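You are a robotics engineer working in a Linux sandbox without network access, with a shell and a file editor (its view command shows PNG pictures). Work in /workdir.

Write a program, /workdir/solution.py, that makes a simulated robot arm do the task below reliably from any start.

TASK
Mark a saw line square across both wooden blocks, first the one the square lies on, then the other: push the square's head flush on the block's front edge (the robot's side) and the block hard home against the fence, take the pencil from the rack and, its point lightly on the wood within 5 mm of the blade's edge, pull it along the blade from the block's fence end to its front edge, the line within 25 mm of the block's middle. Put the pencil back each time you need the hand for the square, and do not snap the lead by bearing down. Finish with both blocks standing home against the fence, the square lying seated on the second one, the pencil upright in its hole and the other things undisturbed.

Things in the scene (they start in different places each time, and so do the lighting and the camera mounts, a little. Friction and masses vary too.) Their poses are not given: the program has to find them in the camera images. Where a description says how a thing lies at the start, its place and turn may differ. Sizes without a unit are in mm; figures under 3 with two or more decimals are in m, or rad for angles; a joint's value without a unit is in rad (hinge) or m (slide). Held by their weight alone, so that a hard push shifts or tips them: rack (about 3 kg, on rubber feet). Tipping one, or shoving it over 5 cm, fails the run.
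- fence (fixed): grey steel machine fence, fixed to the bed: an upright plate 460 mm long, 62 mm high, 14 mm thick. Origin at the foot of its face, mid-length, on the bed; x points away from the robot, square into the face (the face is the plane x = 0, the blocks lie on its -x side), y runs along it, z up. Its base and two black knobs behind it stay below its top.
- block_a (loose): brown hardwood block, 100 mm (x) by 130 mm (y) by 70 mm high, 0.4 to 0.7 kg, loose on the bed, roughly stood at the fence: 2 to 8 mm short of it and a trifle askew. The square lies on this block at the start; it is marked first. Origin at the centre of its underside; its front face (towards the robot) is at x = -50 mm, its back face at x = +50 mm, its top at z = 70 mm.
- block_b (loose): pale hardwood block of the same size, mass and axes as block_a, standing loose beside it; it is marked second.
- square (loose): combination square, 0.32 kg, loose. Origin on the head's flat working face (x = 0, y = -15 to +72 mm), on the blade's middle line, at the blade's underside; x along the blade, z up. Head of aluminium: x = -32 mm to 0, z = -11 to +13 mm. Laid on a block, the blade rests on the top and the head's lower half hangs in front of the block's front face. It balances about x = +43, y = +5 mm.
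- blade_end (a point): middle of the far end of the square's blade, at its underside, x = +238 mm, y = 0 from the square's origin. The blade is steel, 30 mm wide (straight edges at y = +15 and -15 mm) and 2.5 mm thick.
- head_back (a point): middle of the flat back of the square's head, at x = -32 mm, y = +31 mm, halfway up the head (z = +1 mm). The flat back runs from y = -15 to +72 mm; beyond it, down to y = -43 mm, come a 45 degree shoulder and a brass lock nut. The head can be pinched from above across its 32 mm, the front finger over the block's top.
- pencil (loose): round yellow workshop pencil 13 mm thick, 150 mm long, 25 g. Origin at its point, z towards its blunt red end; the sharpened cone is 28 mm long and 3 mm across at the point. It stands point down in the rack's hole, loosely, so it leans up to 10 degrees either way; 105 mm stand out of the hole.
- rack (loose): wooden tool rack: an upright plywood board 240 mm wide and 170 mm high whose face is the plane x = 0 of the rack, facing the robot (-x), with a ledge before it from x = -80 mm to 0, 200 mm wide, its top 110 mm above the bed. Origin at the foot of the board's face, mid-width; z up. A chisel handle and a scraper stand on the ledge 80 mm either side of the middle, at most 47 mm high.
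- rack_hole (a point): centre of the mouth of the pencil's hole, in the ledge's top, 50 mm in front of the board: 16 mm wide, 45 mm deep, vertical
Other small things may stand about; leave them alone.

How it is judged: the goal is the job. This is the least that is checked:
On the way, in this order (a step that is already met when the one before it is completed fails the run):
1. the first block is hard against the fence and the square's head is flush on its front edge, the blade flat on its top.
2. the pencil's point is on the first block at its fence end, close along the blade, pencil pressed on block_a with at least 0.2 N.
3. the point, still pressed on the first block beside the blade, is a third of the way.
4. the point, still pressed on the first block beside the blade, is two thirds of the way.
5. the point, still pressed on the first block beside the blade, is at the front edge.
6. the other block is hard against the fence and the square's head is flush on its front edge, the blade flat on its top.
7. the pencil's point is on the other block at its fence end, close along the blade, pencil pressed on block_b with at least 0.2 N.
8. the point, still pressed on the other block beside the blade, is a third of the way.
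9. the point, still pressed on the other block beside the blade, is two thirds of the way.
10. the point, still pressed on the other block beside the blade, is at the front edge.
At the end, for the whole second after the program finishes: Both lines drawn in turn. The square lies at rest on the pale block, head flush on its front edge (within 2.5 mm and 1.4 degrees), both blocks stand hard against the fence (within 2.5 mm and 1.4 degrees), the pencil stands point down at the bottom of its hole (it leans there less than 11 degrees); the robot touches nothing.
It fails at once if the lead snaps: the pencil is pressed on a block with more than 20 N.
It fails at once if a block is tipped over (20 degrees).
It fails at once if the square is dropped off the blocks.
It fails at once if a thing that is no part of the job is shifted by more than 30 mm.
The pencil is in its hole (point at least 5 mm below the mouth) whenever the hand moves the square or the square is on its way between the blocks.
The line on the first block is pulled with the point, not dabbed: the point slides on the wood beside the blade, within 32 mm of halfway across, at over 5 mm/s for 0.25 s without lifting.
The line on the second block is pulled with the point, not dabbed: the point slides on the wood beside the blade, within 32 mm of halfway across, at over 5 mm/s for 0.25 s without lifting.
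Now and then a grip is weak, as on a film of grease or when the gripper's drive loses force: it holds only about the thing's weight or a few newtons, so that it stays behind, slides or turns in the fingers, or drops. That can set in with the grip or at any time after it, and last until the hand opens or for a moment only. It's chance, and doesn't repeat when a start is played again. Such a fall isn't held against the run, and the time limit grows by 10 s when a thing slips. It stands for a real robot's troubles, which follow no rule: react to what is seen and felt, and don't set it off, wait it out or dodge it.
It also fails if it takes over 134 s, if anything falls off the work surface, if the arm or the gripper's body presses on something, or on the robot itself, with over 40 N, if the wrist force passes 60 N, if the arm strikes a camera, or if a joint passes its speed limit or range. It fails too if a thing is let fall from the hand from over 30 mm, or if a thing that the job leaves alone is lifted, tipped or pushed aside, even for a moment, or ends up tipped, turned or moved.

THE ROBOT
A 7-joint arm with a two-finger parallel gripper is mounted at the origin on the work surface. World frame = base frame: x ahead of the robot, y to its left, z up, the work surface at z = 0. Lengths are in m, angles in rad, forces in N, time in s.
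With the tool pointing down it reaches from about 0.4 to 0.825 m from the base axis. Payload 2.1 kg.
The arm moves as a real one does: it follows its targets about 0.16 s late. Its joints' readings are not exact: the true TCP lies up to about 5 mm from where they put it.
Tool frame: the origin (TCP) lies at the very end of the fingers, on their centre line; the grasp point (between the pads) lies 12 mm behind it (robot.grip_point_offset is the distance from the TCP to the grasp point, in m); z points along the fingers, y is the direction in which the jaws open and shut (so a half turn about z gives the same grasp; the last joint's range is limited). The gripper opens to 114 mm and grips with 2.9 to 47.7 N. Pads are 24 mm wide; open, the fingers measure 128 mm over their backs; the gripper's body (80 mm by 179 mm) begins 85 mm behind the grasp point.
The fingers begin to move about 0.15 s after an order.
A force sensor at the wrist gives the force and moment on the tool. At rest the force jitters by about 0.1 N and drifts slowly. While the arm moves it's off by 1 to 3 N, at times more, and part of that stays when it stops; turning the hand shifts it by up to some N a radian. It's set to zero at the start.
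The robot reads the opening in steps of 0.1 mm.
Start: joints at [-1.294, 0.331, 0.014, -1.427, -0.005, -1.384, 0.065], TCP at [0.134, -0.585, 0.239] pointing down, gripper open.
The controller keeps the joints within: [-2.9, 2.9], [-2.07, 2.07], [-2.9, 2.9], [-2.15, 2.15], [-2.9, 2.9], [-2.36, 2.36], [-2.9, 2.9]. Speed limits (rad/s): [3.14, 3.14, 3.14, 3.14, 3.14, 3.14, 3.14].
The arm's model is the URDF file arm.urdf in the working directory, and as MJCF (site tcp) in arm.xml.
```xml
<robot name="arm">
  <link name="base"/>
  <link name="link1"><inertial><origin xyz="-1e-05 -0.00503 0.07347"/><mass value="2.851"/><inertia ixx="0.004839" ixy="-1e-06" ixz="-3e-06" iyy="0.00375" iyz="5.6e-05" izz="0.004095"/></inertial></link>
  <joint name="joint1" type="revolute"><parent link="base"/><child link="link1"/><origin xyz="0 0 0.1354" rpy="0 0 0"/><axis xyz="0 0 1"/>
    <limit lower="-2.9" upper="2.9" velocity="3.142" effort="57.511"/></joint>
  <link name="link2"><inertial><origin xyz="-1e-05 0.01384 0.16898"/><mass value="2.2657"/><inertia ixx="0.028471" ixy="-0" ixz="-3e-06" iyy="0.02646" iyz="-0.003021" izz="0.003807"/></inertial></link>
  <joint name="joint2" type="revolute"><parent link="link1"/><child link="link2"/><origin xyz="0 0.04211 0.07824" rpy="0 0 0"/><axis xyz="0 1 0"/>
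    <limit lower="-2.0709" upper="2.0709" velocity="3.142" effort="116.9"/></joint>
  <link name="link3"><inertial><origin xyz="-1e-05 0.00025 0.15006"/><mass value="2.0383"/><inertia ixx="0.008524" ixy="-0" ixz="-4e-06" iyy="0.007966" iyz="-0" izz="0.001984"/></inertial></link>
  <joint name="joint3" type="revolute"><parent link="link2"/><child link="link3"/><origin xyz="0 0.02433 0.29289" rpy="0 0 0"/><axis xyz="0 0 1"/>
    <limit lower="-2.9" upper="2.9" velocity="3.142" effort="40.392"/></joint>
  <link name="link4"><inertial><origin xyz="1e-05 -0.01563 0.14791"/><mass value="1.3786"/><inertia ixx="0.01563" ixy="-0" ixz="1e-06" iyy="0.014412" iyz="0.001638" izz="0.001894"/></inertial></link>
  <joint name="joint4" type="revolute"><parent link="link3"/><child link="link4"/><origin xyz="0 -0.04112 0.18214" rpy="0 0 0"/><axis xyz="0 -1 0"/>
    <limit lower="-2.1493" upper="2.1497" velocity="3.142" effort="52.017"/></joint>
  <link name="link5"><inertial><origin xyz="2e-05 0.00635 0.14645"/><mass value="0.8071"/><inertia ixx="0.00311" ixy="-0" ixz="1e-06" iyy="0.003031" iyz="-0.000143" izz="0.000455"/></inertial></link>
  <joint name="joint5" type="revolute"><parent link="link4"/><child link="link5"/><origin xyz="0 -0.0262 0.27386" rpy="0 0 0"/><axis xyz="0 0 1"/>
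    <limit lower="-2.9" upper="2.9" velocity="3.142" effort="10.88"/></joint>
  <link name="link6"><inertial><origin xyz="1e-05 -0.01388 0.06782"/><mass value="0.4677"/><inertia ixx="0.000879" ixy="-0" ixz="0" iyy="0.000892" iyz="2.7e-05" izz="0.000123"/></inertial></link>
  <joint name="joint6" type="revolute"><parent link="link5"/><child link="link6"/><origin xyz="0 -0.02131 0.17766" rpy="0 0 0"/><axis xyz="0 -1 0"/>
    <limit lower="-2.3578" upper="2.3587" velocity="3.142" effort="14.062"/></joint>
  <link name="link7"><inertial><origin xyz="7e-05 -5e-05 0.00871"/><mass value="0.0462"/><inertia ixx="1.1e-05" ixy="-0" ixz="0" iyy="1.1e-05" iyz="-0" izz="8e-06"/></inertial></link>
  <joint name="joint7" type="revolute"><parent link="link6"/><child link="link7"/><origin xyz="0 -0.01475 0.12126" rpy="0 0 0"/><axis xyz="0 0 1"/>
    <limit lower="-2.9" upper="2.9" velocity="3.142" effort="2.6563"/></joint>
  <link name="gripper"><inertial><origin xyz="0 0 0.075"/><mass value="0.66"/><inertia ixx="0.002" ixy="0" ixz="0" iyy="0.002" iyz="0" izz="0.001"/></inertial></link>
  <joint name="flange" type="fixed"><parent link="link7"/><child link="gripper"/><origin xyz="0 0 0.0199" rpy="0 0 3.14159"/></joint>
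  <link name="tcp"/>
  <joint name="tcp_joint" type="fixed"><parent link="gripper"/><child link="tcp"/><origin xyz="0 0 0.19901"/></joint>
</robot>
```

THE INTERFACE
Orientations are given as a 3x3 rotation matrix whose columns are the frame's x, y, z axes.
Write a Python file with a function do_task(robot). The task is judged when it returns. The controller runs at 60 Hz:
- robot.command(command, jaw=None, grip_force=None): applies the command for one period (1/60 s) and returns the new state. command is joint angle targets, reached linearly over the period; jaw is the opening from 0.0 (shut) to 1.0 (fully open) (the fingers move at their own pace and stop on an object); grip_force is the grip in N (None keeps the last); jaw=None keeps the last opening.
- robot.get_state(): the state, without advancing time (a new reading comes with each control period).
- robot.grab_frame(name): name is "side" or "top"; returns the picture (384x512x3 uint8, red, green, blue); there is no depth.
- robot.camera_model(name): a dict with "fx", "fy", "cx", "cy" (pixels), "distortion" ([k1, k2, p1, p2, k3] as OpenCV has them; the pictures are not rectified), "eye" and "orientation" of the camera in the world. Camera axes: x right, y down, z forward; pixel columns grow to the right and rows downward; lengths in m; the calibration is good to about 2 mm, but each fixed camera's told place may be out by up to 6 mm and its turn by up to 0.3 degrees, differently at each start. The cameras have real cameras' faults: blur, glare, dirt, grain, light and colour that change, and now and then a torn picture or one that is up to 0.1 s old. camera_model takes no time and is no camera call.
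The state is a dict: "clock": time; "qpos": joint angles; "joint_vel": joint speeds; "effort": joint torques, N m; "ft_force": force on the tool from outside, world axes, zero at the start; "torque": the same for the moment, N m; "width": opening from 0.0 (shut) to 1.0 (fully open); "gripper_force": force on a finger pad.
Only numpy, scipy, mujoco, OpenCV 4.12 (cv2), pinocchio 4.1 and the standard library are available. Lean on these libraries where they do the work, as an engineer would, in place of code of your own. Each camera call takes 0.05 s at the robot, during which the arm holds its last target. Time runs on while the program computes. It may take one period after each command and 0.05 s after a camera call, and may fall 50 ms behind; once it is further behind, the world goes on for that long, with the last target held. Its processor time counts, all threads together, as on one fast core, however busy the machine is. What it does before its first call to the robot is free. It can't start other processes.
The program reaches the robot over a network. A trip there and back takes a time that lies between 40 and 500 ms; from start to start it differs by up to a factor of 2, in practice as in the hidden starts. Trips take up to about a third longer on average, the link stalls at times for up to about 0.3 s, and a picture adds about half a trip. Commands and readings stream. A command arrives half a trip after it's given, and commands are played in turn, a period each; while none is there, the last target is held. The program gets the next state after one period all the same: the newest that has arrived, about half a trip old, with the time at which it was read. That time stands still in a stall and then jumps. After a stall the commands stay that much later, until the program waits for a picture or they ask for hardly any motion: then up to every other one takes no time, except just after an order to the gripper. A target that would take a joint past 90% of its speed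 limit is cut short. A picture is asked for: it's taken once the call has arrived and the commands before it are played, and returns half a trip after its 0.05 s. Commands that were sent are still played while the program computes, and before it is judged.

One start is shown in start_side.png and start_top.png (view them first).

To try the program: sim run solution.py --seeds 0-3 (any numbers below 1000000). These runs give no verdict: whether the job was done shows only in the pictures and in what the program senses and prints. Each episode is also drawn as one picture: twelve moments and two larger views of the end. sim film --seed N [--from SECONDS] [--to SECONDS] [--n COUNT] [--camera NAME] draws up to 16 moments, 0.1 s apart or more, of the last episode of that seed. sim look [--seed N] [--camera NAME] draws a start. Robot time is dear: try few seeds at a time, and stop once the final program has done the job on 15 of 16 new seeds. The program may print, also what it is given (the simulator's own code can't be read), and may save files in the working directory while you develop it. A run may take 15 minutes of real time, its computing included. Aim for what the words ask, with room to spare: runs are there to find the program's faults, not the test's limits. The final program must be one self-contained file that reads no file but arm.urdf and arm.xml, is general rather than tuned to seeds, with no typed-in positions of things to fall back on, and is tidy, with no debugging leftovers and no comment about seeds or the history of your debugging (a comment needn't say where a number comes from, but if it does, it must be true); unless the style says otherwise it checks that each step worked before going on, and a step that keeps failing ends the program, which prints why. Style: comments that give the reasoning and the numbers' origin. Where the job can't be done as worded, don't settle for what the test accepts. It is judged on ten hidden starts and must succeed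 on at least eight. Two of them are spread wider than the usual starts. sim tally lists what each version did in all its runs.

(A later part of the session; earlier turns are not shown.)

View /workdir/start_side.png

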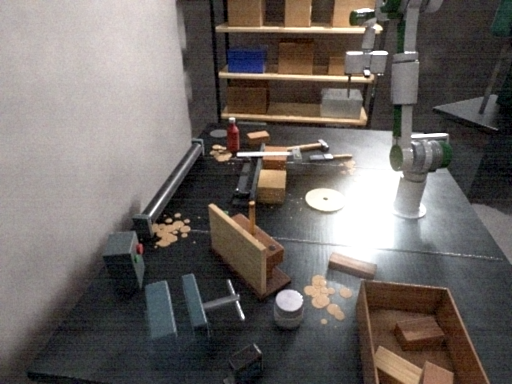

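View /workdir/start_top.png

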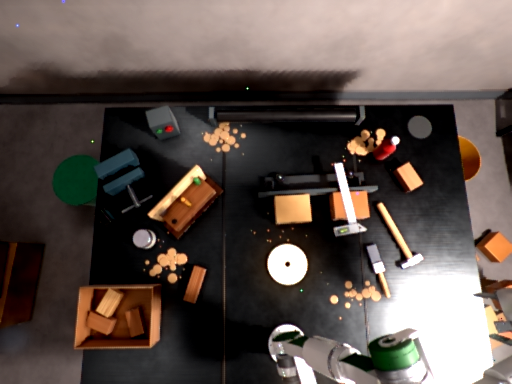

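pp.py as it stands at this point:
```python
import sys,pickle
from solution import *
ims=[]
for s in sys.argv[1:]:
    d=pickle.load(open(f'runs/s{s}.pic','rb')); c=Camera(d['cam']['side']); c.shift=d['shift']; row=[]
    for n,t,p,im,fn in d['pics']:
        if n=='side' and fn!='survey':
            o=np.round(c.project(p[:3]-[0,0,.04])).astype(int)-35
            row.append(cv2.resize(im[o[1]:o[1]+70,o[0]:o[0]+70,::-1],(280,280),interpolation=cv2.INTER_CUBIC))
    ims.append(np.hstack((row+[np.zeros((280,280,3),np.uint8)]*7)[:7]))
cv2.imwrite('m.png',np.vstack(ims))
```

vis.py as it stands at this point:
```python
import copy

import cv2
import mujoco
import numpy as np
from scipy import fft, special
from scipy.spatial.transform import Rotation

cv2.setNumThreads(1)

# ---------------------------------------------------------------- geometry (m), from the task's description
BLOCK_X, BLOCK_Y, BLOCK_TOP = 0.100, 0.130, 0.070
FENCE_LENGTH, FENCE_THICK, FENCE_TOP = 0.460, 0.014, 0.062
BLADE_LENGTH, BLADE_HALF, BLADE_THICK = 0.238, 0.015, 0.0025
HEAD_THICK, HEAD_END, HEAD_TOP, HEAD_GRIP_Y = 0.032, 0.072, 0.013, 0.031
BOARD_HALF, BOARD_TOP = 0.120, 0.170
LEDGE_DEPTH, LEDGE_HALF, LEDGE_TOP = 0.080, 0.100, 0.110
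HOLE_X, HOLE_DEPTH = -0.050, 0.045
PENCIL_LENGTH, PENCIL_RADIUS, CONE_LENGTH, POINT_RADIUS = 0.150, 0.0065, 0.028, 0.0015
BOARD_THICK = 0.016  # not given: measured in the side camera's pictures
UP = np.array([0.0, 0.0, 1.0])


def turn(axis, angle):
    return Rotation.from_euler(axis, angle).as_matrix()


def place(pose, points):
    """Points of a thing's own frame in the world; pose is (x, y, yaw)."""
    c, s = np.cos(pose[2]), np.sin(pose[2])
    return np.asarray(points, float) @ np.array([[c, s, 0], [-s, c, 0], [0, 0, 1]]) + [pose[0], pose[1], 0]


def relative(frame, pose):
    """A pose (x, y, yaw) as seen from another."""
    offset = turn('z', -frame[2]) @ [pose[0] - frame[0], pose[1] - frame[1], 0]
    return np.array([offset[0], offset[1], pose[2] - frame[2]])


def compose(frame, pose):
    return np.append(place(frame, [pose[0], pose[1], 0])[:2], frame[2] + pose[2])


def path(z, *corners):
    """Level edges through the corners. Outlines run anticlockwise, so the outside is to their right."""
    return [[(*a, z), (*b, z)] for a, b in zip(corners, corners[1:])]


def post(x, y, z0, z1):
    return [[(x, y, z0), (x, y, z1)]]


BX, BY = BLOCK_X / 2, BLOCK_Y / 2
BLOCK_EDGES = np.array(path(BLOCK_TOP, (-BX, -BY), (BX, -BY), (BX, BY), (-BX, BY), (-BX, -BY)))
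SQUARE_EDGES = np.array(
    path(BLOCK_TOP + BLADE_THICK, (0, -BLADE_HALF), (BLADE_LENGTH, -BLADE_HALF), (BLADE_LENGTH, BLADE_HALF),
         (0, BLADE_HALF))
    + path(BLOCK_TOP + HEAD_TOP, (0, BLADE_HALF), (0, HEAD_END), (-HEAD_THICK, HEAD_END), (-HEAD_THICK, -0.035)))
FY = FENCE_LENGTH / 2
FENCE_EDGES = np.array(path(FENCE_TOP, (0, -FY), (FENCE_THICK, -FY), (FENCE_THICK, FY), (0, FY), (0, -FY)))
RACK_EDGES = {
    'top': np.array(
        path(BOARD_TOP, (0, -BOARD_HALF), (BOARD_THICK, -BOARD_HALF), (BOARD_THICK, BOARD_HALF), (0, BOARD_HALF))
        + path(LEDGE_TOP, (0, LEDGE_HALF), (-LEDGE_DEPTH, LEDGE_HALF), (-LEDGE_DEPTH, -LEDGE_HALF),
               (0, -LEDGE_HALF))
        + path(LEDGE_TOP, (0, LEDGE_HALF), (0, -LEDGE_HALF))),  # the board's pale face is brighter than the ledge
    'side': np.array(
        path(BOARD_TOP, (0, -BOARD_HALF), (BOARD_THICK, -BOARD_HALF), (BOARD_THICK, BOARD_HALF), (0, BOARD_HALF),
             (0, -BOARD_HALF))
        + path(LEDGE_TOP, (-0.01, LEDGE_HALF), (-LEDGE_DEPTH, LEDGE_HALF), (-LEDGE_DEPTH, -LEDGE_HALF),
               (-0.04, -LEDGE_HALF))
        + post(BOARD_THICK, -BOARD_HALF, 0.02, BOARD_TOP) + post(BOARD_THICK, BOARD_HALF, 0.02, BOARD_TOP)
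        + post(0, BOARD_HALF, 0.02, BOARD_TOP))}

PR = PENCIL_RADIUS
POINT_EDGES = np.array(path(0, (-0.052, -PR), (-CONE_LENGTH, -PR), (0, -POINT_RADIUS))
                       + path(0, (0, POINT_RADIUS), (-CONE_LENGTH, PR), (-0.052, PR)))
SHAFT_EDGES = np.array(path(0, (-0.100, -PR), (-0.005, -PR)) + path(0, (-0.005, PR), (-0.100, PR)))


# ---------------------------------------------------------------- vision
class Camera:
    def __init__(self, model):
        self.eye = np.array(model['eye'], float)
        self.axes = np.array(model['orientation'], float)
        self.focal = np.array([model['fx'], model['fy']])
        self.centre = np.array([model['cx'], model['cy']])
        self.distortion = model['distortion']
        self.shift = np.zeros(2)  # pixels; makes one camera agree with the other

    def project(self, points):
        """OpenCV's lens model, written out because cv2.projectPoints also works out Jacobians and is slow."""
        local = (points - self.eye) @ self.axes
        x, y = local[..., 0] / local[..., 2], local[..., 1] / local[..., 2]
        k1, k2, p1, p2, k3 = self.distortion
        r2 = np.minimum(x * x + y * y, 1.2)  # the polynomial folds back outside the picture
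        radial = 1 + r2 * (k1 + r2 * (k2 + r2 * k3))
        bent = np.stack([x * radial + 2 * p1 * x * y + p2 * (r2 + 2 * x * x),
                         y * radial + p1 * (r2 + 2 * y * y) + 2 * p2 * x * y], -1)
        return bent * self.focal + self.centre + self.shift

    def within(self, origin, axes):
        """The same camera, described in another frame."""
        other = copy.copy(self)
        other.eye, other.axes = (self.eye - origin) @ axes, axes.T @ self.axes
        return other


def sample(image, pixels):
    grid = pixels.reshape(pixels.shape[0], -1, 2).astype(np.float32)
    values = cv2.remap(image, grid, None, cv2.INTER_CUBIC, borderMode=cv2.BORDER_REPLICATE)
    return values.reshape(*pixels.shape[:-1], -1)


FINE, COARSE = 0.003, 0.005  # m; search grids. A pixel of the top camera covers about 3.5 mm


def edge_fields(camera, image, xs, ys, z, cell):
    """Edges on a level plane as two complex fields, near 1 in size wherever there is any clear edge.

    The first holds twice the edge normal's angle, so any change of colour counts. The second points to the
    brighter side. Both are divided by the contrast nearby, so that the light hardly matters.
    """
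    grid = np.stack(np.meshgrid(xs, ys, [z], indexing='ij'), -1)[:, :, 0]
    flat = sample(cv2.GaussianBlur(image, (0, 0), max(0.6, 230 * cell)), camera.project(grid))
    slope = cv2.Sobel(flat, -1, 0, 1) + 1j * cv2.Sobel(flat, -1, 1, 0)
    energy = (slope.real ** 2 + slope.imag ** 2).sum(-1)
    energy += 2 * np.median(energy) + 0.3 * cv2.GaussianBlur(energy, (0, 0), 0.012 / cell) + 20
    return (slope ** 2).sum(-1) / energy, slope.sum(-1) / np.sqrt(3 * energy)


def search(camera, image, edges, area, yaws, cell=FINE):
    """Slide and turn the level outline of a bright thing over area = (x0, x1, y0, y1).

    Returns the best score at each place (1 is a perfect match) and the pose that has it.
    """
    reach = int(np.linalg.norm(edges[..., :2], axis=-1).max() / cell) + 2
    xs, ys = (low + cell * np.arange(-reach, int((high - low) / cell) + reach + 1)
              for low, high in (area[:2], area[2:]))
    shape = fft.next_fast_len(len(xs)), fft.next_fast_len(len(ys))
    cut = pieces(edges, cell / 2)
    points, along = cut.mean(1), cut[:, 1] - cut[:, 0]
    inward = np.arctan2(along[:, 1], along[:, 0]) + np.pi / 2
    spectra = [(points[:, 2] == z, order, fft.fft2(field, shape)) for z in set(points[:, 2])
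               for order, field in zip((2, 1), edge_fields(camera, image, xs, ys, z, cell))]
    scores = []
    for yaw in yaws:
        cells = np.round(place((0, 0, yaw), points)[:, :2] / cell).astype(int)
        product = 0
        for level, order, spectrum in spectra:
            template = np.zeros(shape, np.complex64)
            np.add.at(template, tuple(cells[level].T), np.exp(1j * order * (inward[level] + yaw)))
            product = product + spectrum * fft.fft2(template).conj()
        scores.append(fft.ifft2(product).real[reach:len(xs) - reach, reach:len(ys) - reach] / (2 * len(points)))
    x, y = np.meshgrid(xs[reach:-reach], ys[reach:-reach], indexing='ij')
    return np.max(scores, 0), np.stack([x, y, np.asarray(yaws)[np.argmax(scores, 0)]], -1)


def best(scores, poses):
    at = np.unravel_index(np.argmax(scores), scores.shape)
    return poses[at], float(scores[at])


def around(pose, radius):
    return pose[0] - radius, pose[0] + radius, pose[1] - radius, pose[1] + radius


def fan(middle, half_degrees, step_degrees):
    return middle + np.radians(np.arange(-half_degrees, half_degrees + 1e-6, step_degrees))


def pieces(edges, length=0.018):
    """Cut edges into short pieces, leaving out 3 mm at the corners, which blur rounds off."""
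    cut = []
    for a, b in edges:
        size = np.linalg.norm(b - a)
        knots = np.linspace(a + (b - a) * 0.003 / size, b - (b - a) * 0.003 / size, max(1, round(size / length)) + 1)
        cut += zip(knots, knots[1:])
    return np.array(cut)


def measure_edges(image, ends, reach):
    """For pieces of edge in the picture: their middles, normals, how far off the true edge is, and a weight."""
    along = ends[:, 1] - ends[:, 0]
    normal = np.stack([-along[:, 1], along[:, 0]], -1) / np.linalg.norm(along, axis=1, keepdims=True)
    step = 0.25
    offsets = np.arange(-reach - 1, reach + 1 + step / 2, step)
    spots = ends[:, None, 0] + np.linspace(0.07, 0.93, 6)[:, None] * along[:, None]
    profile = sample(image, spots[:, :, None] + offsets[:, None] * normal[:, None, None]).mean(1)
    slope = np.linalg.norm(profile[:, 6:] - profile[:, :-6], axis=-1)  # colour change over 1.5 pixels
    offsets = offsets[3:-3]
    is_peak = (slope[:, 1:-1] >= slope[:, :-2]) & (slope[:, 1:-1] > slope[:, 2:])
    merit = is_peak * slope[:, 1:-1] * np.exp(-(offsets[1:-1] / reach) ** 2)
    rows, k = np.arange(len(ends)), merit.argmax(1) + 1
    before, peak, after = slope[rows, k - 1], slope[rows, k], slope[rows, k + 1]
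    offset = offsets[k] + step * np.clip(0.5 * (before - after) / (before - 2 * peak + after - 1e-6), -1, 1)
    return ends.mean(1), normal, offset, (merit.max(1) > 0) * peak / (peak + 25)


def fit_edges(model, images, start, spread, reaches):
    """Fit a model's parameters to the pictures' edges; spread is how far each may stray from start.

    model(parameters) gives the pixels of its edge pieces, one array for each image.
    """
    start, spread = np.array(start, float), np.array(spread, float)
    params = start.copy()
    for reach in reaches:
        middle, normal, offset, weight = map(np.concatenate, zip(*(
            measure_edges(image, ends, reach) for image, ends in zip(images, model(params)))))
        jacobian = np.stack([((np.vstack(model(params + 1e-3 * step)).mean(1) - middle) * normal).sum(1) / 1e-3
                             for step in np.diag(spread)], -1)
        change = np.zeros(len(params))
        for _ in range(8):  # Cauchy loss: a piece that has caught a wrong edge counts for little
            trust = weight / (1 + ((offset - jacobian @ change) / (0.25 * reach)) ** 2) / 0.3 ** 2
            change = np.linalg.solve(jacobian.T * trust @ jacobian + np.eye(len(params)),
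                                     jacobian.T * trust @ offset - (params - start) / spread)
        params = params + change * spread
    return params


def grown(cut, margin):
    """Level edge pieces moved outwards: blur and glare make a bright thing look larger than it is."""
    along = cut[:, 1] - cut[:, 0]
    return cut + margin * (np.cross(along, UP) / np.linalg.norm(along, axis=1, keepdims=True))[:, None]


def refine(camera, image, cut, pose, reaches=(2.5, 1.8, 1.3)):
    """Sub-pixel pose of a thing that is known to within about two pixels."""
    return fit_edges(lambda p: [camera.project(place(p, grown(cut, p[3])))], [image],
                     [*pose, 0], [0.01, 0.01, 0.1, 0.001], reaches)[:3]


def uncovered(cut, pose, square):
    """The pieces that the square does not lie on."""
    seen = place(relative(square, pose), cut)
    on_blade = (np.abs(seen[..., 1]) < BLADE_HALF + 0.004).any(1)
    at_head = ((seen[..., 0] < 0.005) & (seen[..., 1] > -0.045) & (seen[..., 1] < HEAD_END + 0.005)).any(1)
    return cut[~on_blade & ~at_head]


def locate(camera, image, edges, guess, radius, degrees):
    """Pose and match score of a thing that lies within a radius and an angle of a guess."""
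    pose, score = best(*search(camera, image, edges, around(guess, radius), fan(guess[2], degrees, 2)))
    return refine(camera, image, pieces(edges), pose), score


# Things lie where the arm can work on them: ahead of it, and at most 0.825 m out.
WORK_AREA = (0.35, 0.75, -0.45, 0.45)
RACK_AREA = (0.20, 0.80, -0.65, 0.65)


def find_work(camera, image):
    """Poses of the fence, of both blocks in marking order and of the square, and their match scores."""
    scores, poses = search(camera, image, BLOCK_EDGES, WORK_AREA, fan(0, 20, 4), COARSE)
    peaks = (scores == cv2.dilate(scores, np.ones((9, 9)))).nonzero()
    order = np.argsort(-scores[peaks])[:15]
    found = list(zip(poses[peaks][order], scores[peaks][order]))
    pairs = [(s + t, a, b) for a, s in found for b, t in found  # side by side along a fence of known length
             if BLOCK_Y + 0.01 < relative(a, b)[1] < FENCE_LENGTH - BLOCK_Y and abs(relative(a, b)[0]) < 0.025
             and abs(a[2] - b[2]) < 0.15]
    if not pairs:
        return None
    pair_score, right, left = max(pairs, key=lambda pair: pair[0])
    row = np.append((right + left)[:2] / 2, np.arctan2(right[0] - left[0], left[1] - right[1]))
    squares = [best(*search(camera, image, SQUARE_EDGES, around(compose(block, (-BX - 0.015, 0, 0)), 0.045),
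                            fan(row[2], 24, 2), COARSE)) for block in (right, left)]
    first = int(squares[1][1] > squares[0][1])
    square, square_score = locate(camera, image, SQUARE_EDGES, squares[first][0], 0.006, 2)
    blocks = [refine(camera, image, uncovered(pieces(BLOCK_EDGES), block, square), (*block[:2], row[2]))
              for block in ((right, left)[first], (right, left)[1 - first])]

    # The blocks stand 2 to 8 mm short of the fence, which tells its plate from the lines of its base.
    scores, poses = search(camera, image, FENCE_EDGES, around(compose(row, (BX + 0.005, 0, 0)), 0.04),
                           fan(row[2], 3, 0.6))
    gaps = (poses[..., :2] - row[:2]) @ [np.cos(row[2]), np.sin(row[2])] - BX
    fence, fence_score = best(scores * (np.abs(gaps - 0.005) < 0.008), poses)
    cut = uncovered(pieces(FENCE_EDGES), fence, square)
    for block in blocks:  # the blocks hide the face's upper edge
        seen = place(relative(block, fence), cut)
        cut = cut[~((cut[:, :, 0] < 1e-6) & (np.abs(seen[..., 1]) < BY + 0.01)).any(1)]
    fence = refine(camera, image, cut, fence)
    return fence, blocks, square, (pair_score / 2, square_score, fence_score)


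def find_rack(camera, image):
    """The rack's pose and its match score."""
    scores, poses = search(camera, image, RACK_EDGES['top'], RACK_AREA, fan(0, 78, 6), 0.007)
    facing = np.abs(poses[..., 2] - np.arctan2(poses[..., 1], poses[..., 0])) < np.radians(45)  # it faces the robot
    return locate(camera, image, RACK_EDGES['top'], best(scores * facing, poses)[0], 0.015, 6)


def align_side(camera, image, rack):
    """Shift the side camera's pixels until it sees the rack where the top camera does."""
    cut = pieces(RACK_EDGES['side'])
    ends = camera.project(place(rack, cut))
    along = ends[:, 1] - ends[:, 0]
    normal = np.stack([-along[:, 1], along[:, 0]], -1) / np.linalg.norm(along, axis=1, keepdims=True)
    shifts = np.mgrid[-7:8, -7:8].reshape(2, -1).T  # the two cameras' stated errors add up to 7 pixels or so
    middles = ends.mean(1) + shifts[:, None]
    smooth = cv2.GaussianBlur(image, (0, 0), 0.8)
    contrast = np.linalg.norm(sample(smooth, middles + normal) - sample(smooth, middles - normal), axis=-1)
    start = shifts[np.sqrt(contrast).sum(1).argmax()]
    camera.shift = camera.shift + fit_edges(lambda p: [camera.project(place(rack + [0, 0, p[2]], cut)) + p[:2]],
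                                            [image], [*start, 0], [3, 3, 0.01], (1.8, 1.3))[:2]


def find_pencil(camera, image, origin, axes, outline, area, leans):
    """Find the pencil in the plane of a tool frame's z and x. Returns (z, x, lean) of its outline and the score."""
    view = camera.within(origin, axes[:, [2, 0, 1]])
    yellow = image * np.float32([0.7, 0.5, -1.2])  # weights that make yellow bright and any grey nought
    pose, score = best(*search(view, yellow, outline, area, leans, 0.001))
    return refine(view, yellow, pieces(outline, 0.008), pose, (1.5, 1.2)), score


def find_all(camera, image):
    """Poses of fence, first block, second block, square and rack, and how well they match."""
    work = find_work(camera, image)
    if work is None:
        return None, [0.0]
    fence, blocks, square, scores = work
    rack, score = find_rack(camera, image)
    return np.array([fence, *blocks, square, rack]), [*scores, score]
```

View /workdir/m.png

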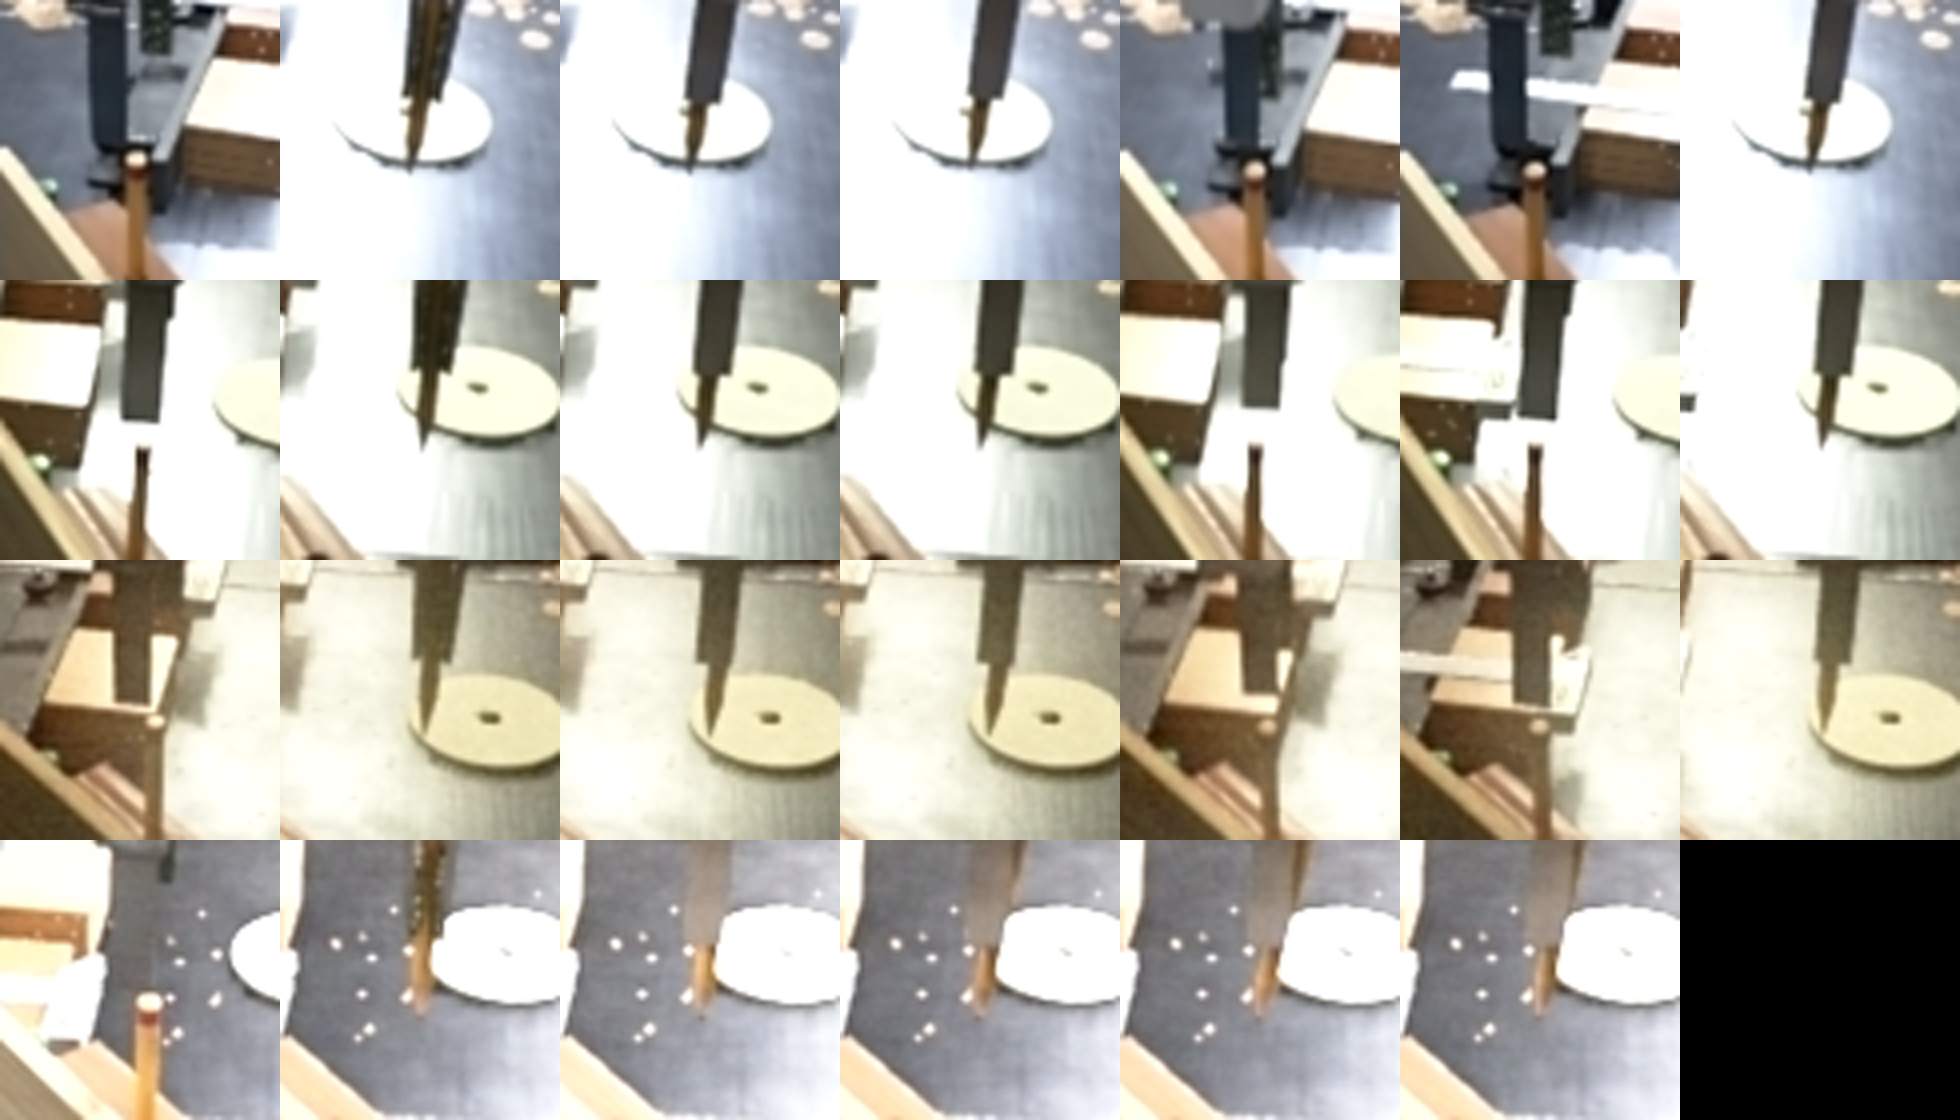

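```bash
cd /workdir; cat > tp.py <<'E'
import sys,pickle,numpy as np
np.set_printoptions(suppress=True)
exec(open('vis.py').read()+open('arm.py').read())
rows=[]
for s in sys.argv[1:]:
    d=pickle.load(open(f'runs/s{s}.pic','rb')); c=Camera(d['cam']['side']); c.shift=d['shift']; J=d['job']; row=[]
    org=J.get('seen_show',J.get('seen_at')); 
    if org is None: continue
    ax=tool_axes(J['show']); out=[]
    for n,t,p,im,fn in d['pics']:
        if n=='side' and np.allclose(p[:3],J['show'][:3]):
            turned=abs(p[3]-J['show'][3])>1; im=im.astype(np.float32)
            pose,sc=find_pencil(c,im,org,ax,POINT_EDGES,(.05,.10,-.03,.03),fan(0,0 if turned else 24,2)); out.append(f'{np.round(pose*[1e3,1e3,57.3],1)} {sc:.2f}')
            v=c.within(org,ax[:,[2,0,1]]); g=np.stack(np.meshgrid(np.arange(-.01,.09,.0004),np.arange(-.025,.025,.0004),[0],indexing='ij'),-1)[:,:,0]
            a=np.ascontiguousarray(sample(im,v.project(g)).clip(0,255).astype(np.uint8)[...,::-1]); b=sample(pencil_colours(im),v.project(g))[...,0]; b=np.dstack([cv2.normalize(b,None,0,255,32).astype(np.uint8)]*3)
            for e in place(pose,POINT_EDGES): q=((e[:,[1,0]]+[.025,.01])/.0004).astype(int); cv2.line(b,tuple(q[0]),tuple(q[1]),(255,0,255)); cv2.line(a,tuple(q[0]),tuple(q[1]),(255,0,255))
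            row+=[a,b]
    print(s,*out); rows.append(np.hstack((row+[row[0]*0]*12)[:12]))
cv2.imwrite('m.png',np.vstack(rows))
E
python - <<'E'
s=open('vis.py').read()
s=s.replace('''def find_pencil(''','''def pencil_colours(image):
    """Yellowness and brightness as ratios. Light or dark, the pencil is the yellower, so that counts for more."""
    red, green, blue = np.moveaxis(np.log(image + 25), -1, 0)
    return np.dstack([250 * (0.75 * red + 0.25 * green - blue), 40 * green])


def find_pencil(''').replace("    yellow = image * np.float32([0.7, 0.5, -1.2])  # weights that make yellow bright and any grey nought\n","    yellow = pencil_colours(image)\n")
open('vis.py','w').write(s)
E
python tp.py 0 1 2 3 4 5
```

View /workdir/m.png

```text
0 [63.   4.3 -0.5] 0.58 [67.4  3.2  0.8] 0.55
1 [71.   4.6  1. ] 0.57 [70.1  5.6  1.1] 0.55 [73.7  5.4  0.7] 0.54 [65.7 -1.1 -2.1] 0.51 [61.7 -2.  -1.9] 0.52
2 [61.5  1.5 -0.3] 0.51 [61.4  1.6 -0.3] 0.42 [56.8  0.4 -0.7] 0.45 [61.6  1.4  0.4] 0.43 [61.3  1.3  0.8] 0.42
3 [62.3  0.1 -0.8] 0.48 [61.5  1.  -0.4] 0.46 [61.5  1.2  0.3] 0.46 [63.   0.9  0.4] 0.49 [60.5  1.3  0.4] 0.45
4 [58.9  7.   0.5] 0.60 [61.2  2.9  0.4] 0.59 [61.3  3.1  1.2] 0.59 [61.  7. -1.] 0.60 [62.1  6.9  0.3] 0.60
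5 [65.3  2.1 -3.6] 0.58 [54.3  0.8 -4.5] 0.56 [59.2  3.1 -0. ] 0.57 [53.2  1.4 -0.2] 0.57 [58.2  1.2 -1.7] 0.56
```

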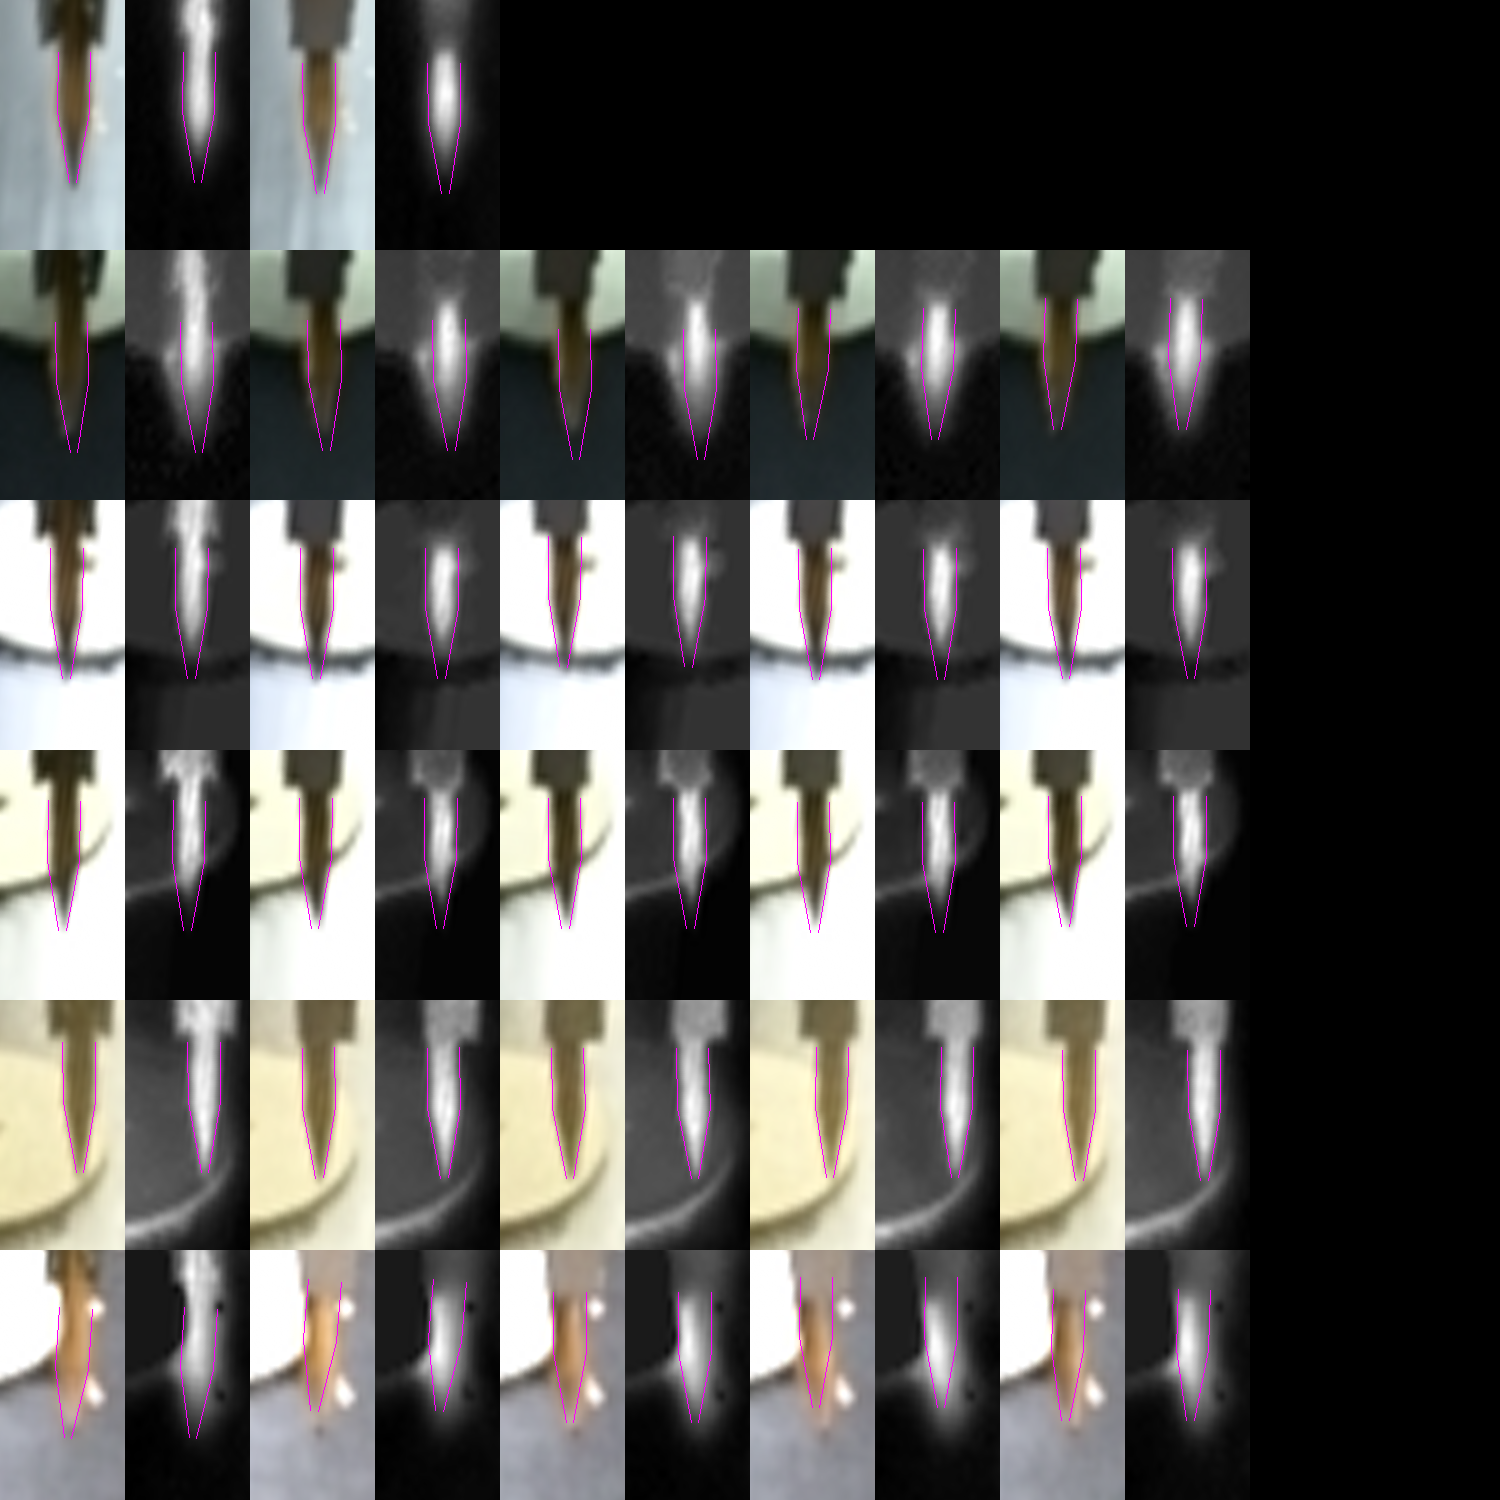

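```bash
cd /workdir; python - <<'E'
s=open('vis.py').read()
a=s.index('def pencil_colours'); b=s.index('def find_all')
s=s[:a]+'''def yellowness(image):
    """As a ratio of colours, so that it is the same in glare and in shade."""
    red, green, blue = np.moveaxis(np.log(image + 25), -1, 0)
    return 0.75 * red + 0.25 * green - blue


def find_standing_pencil(camera, image, mouth, axes):
    """Lean (in the plane of the z and x of axes, z down) and match score of a pencil standing in the hole."""
    view = camera.within(mouth, axes[:, [2, 0, 1]])
    colours = np.dstack([250 * yellowness(image), 70 * np.log(image[..., 1] + 25)])
    pose, score = best(*search(view, colours, SHAFT_EDGES, (0, 0, -0.004, 0.004), fan(0, 12, 1), 0.001))
    return refine(view, colours, pieces(SHAFT_EDGES), pose, (1.5, 1.2))[2], score


def find_held_pencil(camera, image, tcp, axes):
    """The pencil below the fingers, as a yellow ridge in the plane of the tool's z and x.

    Returns (its point's z, its point's x, its lean) and how much yellower it is than what is beside it.
    """
    view, yellow = camera.within(tcp, axes[:, [2, 0, 1]]), yellowness(image)

    def strip(x, lean, along, across):
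        grid = np.stack(np.meshgrid(along, across, [0], indexing='ij'), -1)[:, :, 0]
        return sample(yellow, view.project(place((0, x, lean), grid)))[..., 0]

    along = np.arange(0.016, 0.047, 0.001)  # from where the near finger stops hiding it to halfway down the cone
    across, leans = np.arange(-0.045, 0.045, 0.001), fan(0, 40, 2)
    profiles = np.array([strip(0, lean, along, across).mean(0) for lean in leans])
    ridges = profiles[:, 11:-11] - np.maximum(profiles[:, :-22], profiles[:, 22:])
    i, j = np.unravel_index(ridges.argmax(), ridges.shape)
    x, lean = across[j + 11] / np.cos(leans[i]), leans[i]

    across = np.linspace(-0.011, 0.011, 45)
    for _ in range(2):  # a straight line through the middles of the ridge's upper half
        values = strip(x, lean, along, across)
        values = values - values[:, [0, -1]].max(1, keepdims=True)
        mass = np.maximum(values - 0.4 * values.max(1, keepdims=True), 0) + 1e-6
        slope, shift = np.polyfit(along, mass @ across / mass.sum(1), 1, w=np.sqrt(mass.sum(1)))
        x, lean = x + shift / np.cos(lean), lean + slope

    along = np.arange(0.020, PENCIL_LENGTH, 0.001)
    values = strip(x, lean, along, [-0.011, 0, 0.011])
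    height = values[:, 1] - values[:, [0, 2]].min(1)
    length = along[np.argmax(height < 0.35 * height[:15].mean())] + 0.010  # the yellow fades 10 mm from the point
    return np.array([length * np.cos(lean), x + length * np.sin(lean), lean]), float(ridges[i, j])


'''+s[b:]
a=s.index('POINT_EDGES ='); b=s.index('SHAFT_EDGES =')
s=s[:a]+s[b:]
open('vis.py','w').write(s)
s=open('tp.py').read()
s=s.replace("find_pencil(c,im,org,ax,POINT_EDGES,(.05,.10,-.03,.03),fan(0,0 if turned else 24,2))","find_held_pencil(c,im,org,ax)").replace("sample(pencil_colours(im)","sample(yellowness(im)").replace("place(pose,POINT_EDGES)","place(pose,path(0,(-.06,0),(0,0)))")
s=s.replace("    print(s,*out);","""    h=place(J['rack'],[HOLE_X,0,LEDGE_TOP]); st=[]
    for n,t,p,im,fn in d['pics']:
        if n=='side':
            l,sc=find_standing_pencil(c,im.astype(np.float32),h,ax); st.append(f"{'-' if np.allclose(p[:3],J['show'][:3]) else '+'}({l*57.3:.1f} {sc:.2f})")
            if fn=='survey': st.append('E%.2f'%find_held_pencil(c,im.astype(np.float32),org,ax)[1])
    print(s,*out); print('    ',*st);""")
open('tp.py','w').write(s)
E
python tp.py 0 1 2 3 4 5
```

View /workdir/m.png

```text
0 [60.   4.7  0.2] 0.47 [62.   3.   0.1] 0.45
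     +(0.2 0.53) E0.01 +(0.3 0.56) -(4.7 0.11) -(4.9 0.11)
1 [69.   1.  -2.2] 0.43 [71.   3.1 -1. ] 0.47 [71.   2.7 -1.2] 0.42 [66.9 -2.1 -2.5] 0.44 [68.9 -3.3 -3.1] 0.42
     +(-0.9 0.61) E0.02 +(0.0 0.64) -(-13.0 0.08) -(-14.7 0.08) -(-14.1 0.07) +(3.0 0.61) -(-13.4 0.07) -(-13.6 0.07)
2 [57.   1.4 -0.7] 0.36 [57.   1.6 -0.6] 0.35 [56.   0.1 -2. ] 0.32 [57.   1.  -0.5] 0.36 [57.   0.6 -0.6] 0.33
     +(0.2 0.59) E0.01 +(0.3 0.59) -(-15.7 0.08) -(-14.4 0.09) -(-15.3 0.08) +(1.0 0.58) +(1.5 0.57) -(-13.8 0.08) -(-14.0 0.07) +(1.5 0.58)
3 [57.9 -0.8 -2.9] 0.33 [58.9 -0.2 -3.1] 0.33 [60.   0.3 -1.2] 0.31 [60.   0.2 -0.6] 0.34 [60.   0.7 -1. ] 0.31
     +(-0.5 0.47) E0.05 +(-0.5 0.48) -(-11.3 0.08) -(-8.5 0.07) -(-9.5 0.08) +(-1.4 0.47) +(-1.5 0.47) -(-10.5 0.08) -(-10.7 0.08) +(-2.0 0.46)
4 [69.   6.8  0.7] 0.29 [68.   3.8  2. ] 0.29 [67.9  3.8  2.6] 0.29 [70.   7.6  0.5] 0.29 [70.   6.5  0.3] 0.29
     +(0.1 0.38) E0.07 +(-0.0 0.39) -(4.9 0.14) -(7.0 0.16) -(4.9 0.14) +(-4.6 0.32) +(-3.6 0.35) -(4.7 0.09) -(-6.6 0.10) +(-1.4 0.37)
5 [63.9  1.9 -3. ] 0.42 [63.   0.3 -1.9] 0.42 [65.8  4.   4.9] 0.40 [66.6  4.3  6.5] 0.38 [65.9  2.2  3. ] 0.39
     +(-1.1 0.65) E0.02 +(2.3 0.68) -(-9.8 0.10) -(-18.3 0.10) -(-10.7 0.10) -(-12.0 0.11) -(-11.5 0.09)
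```

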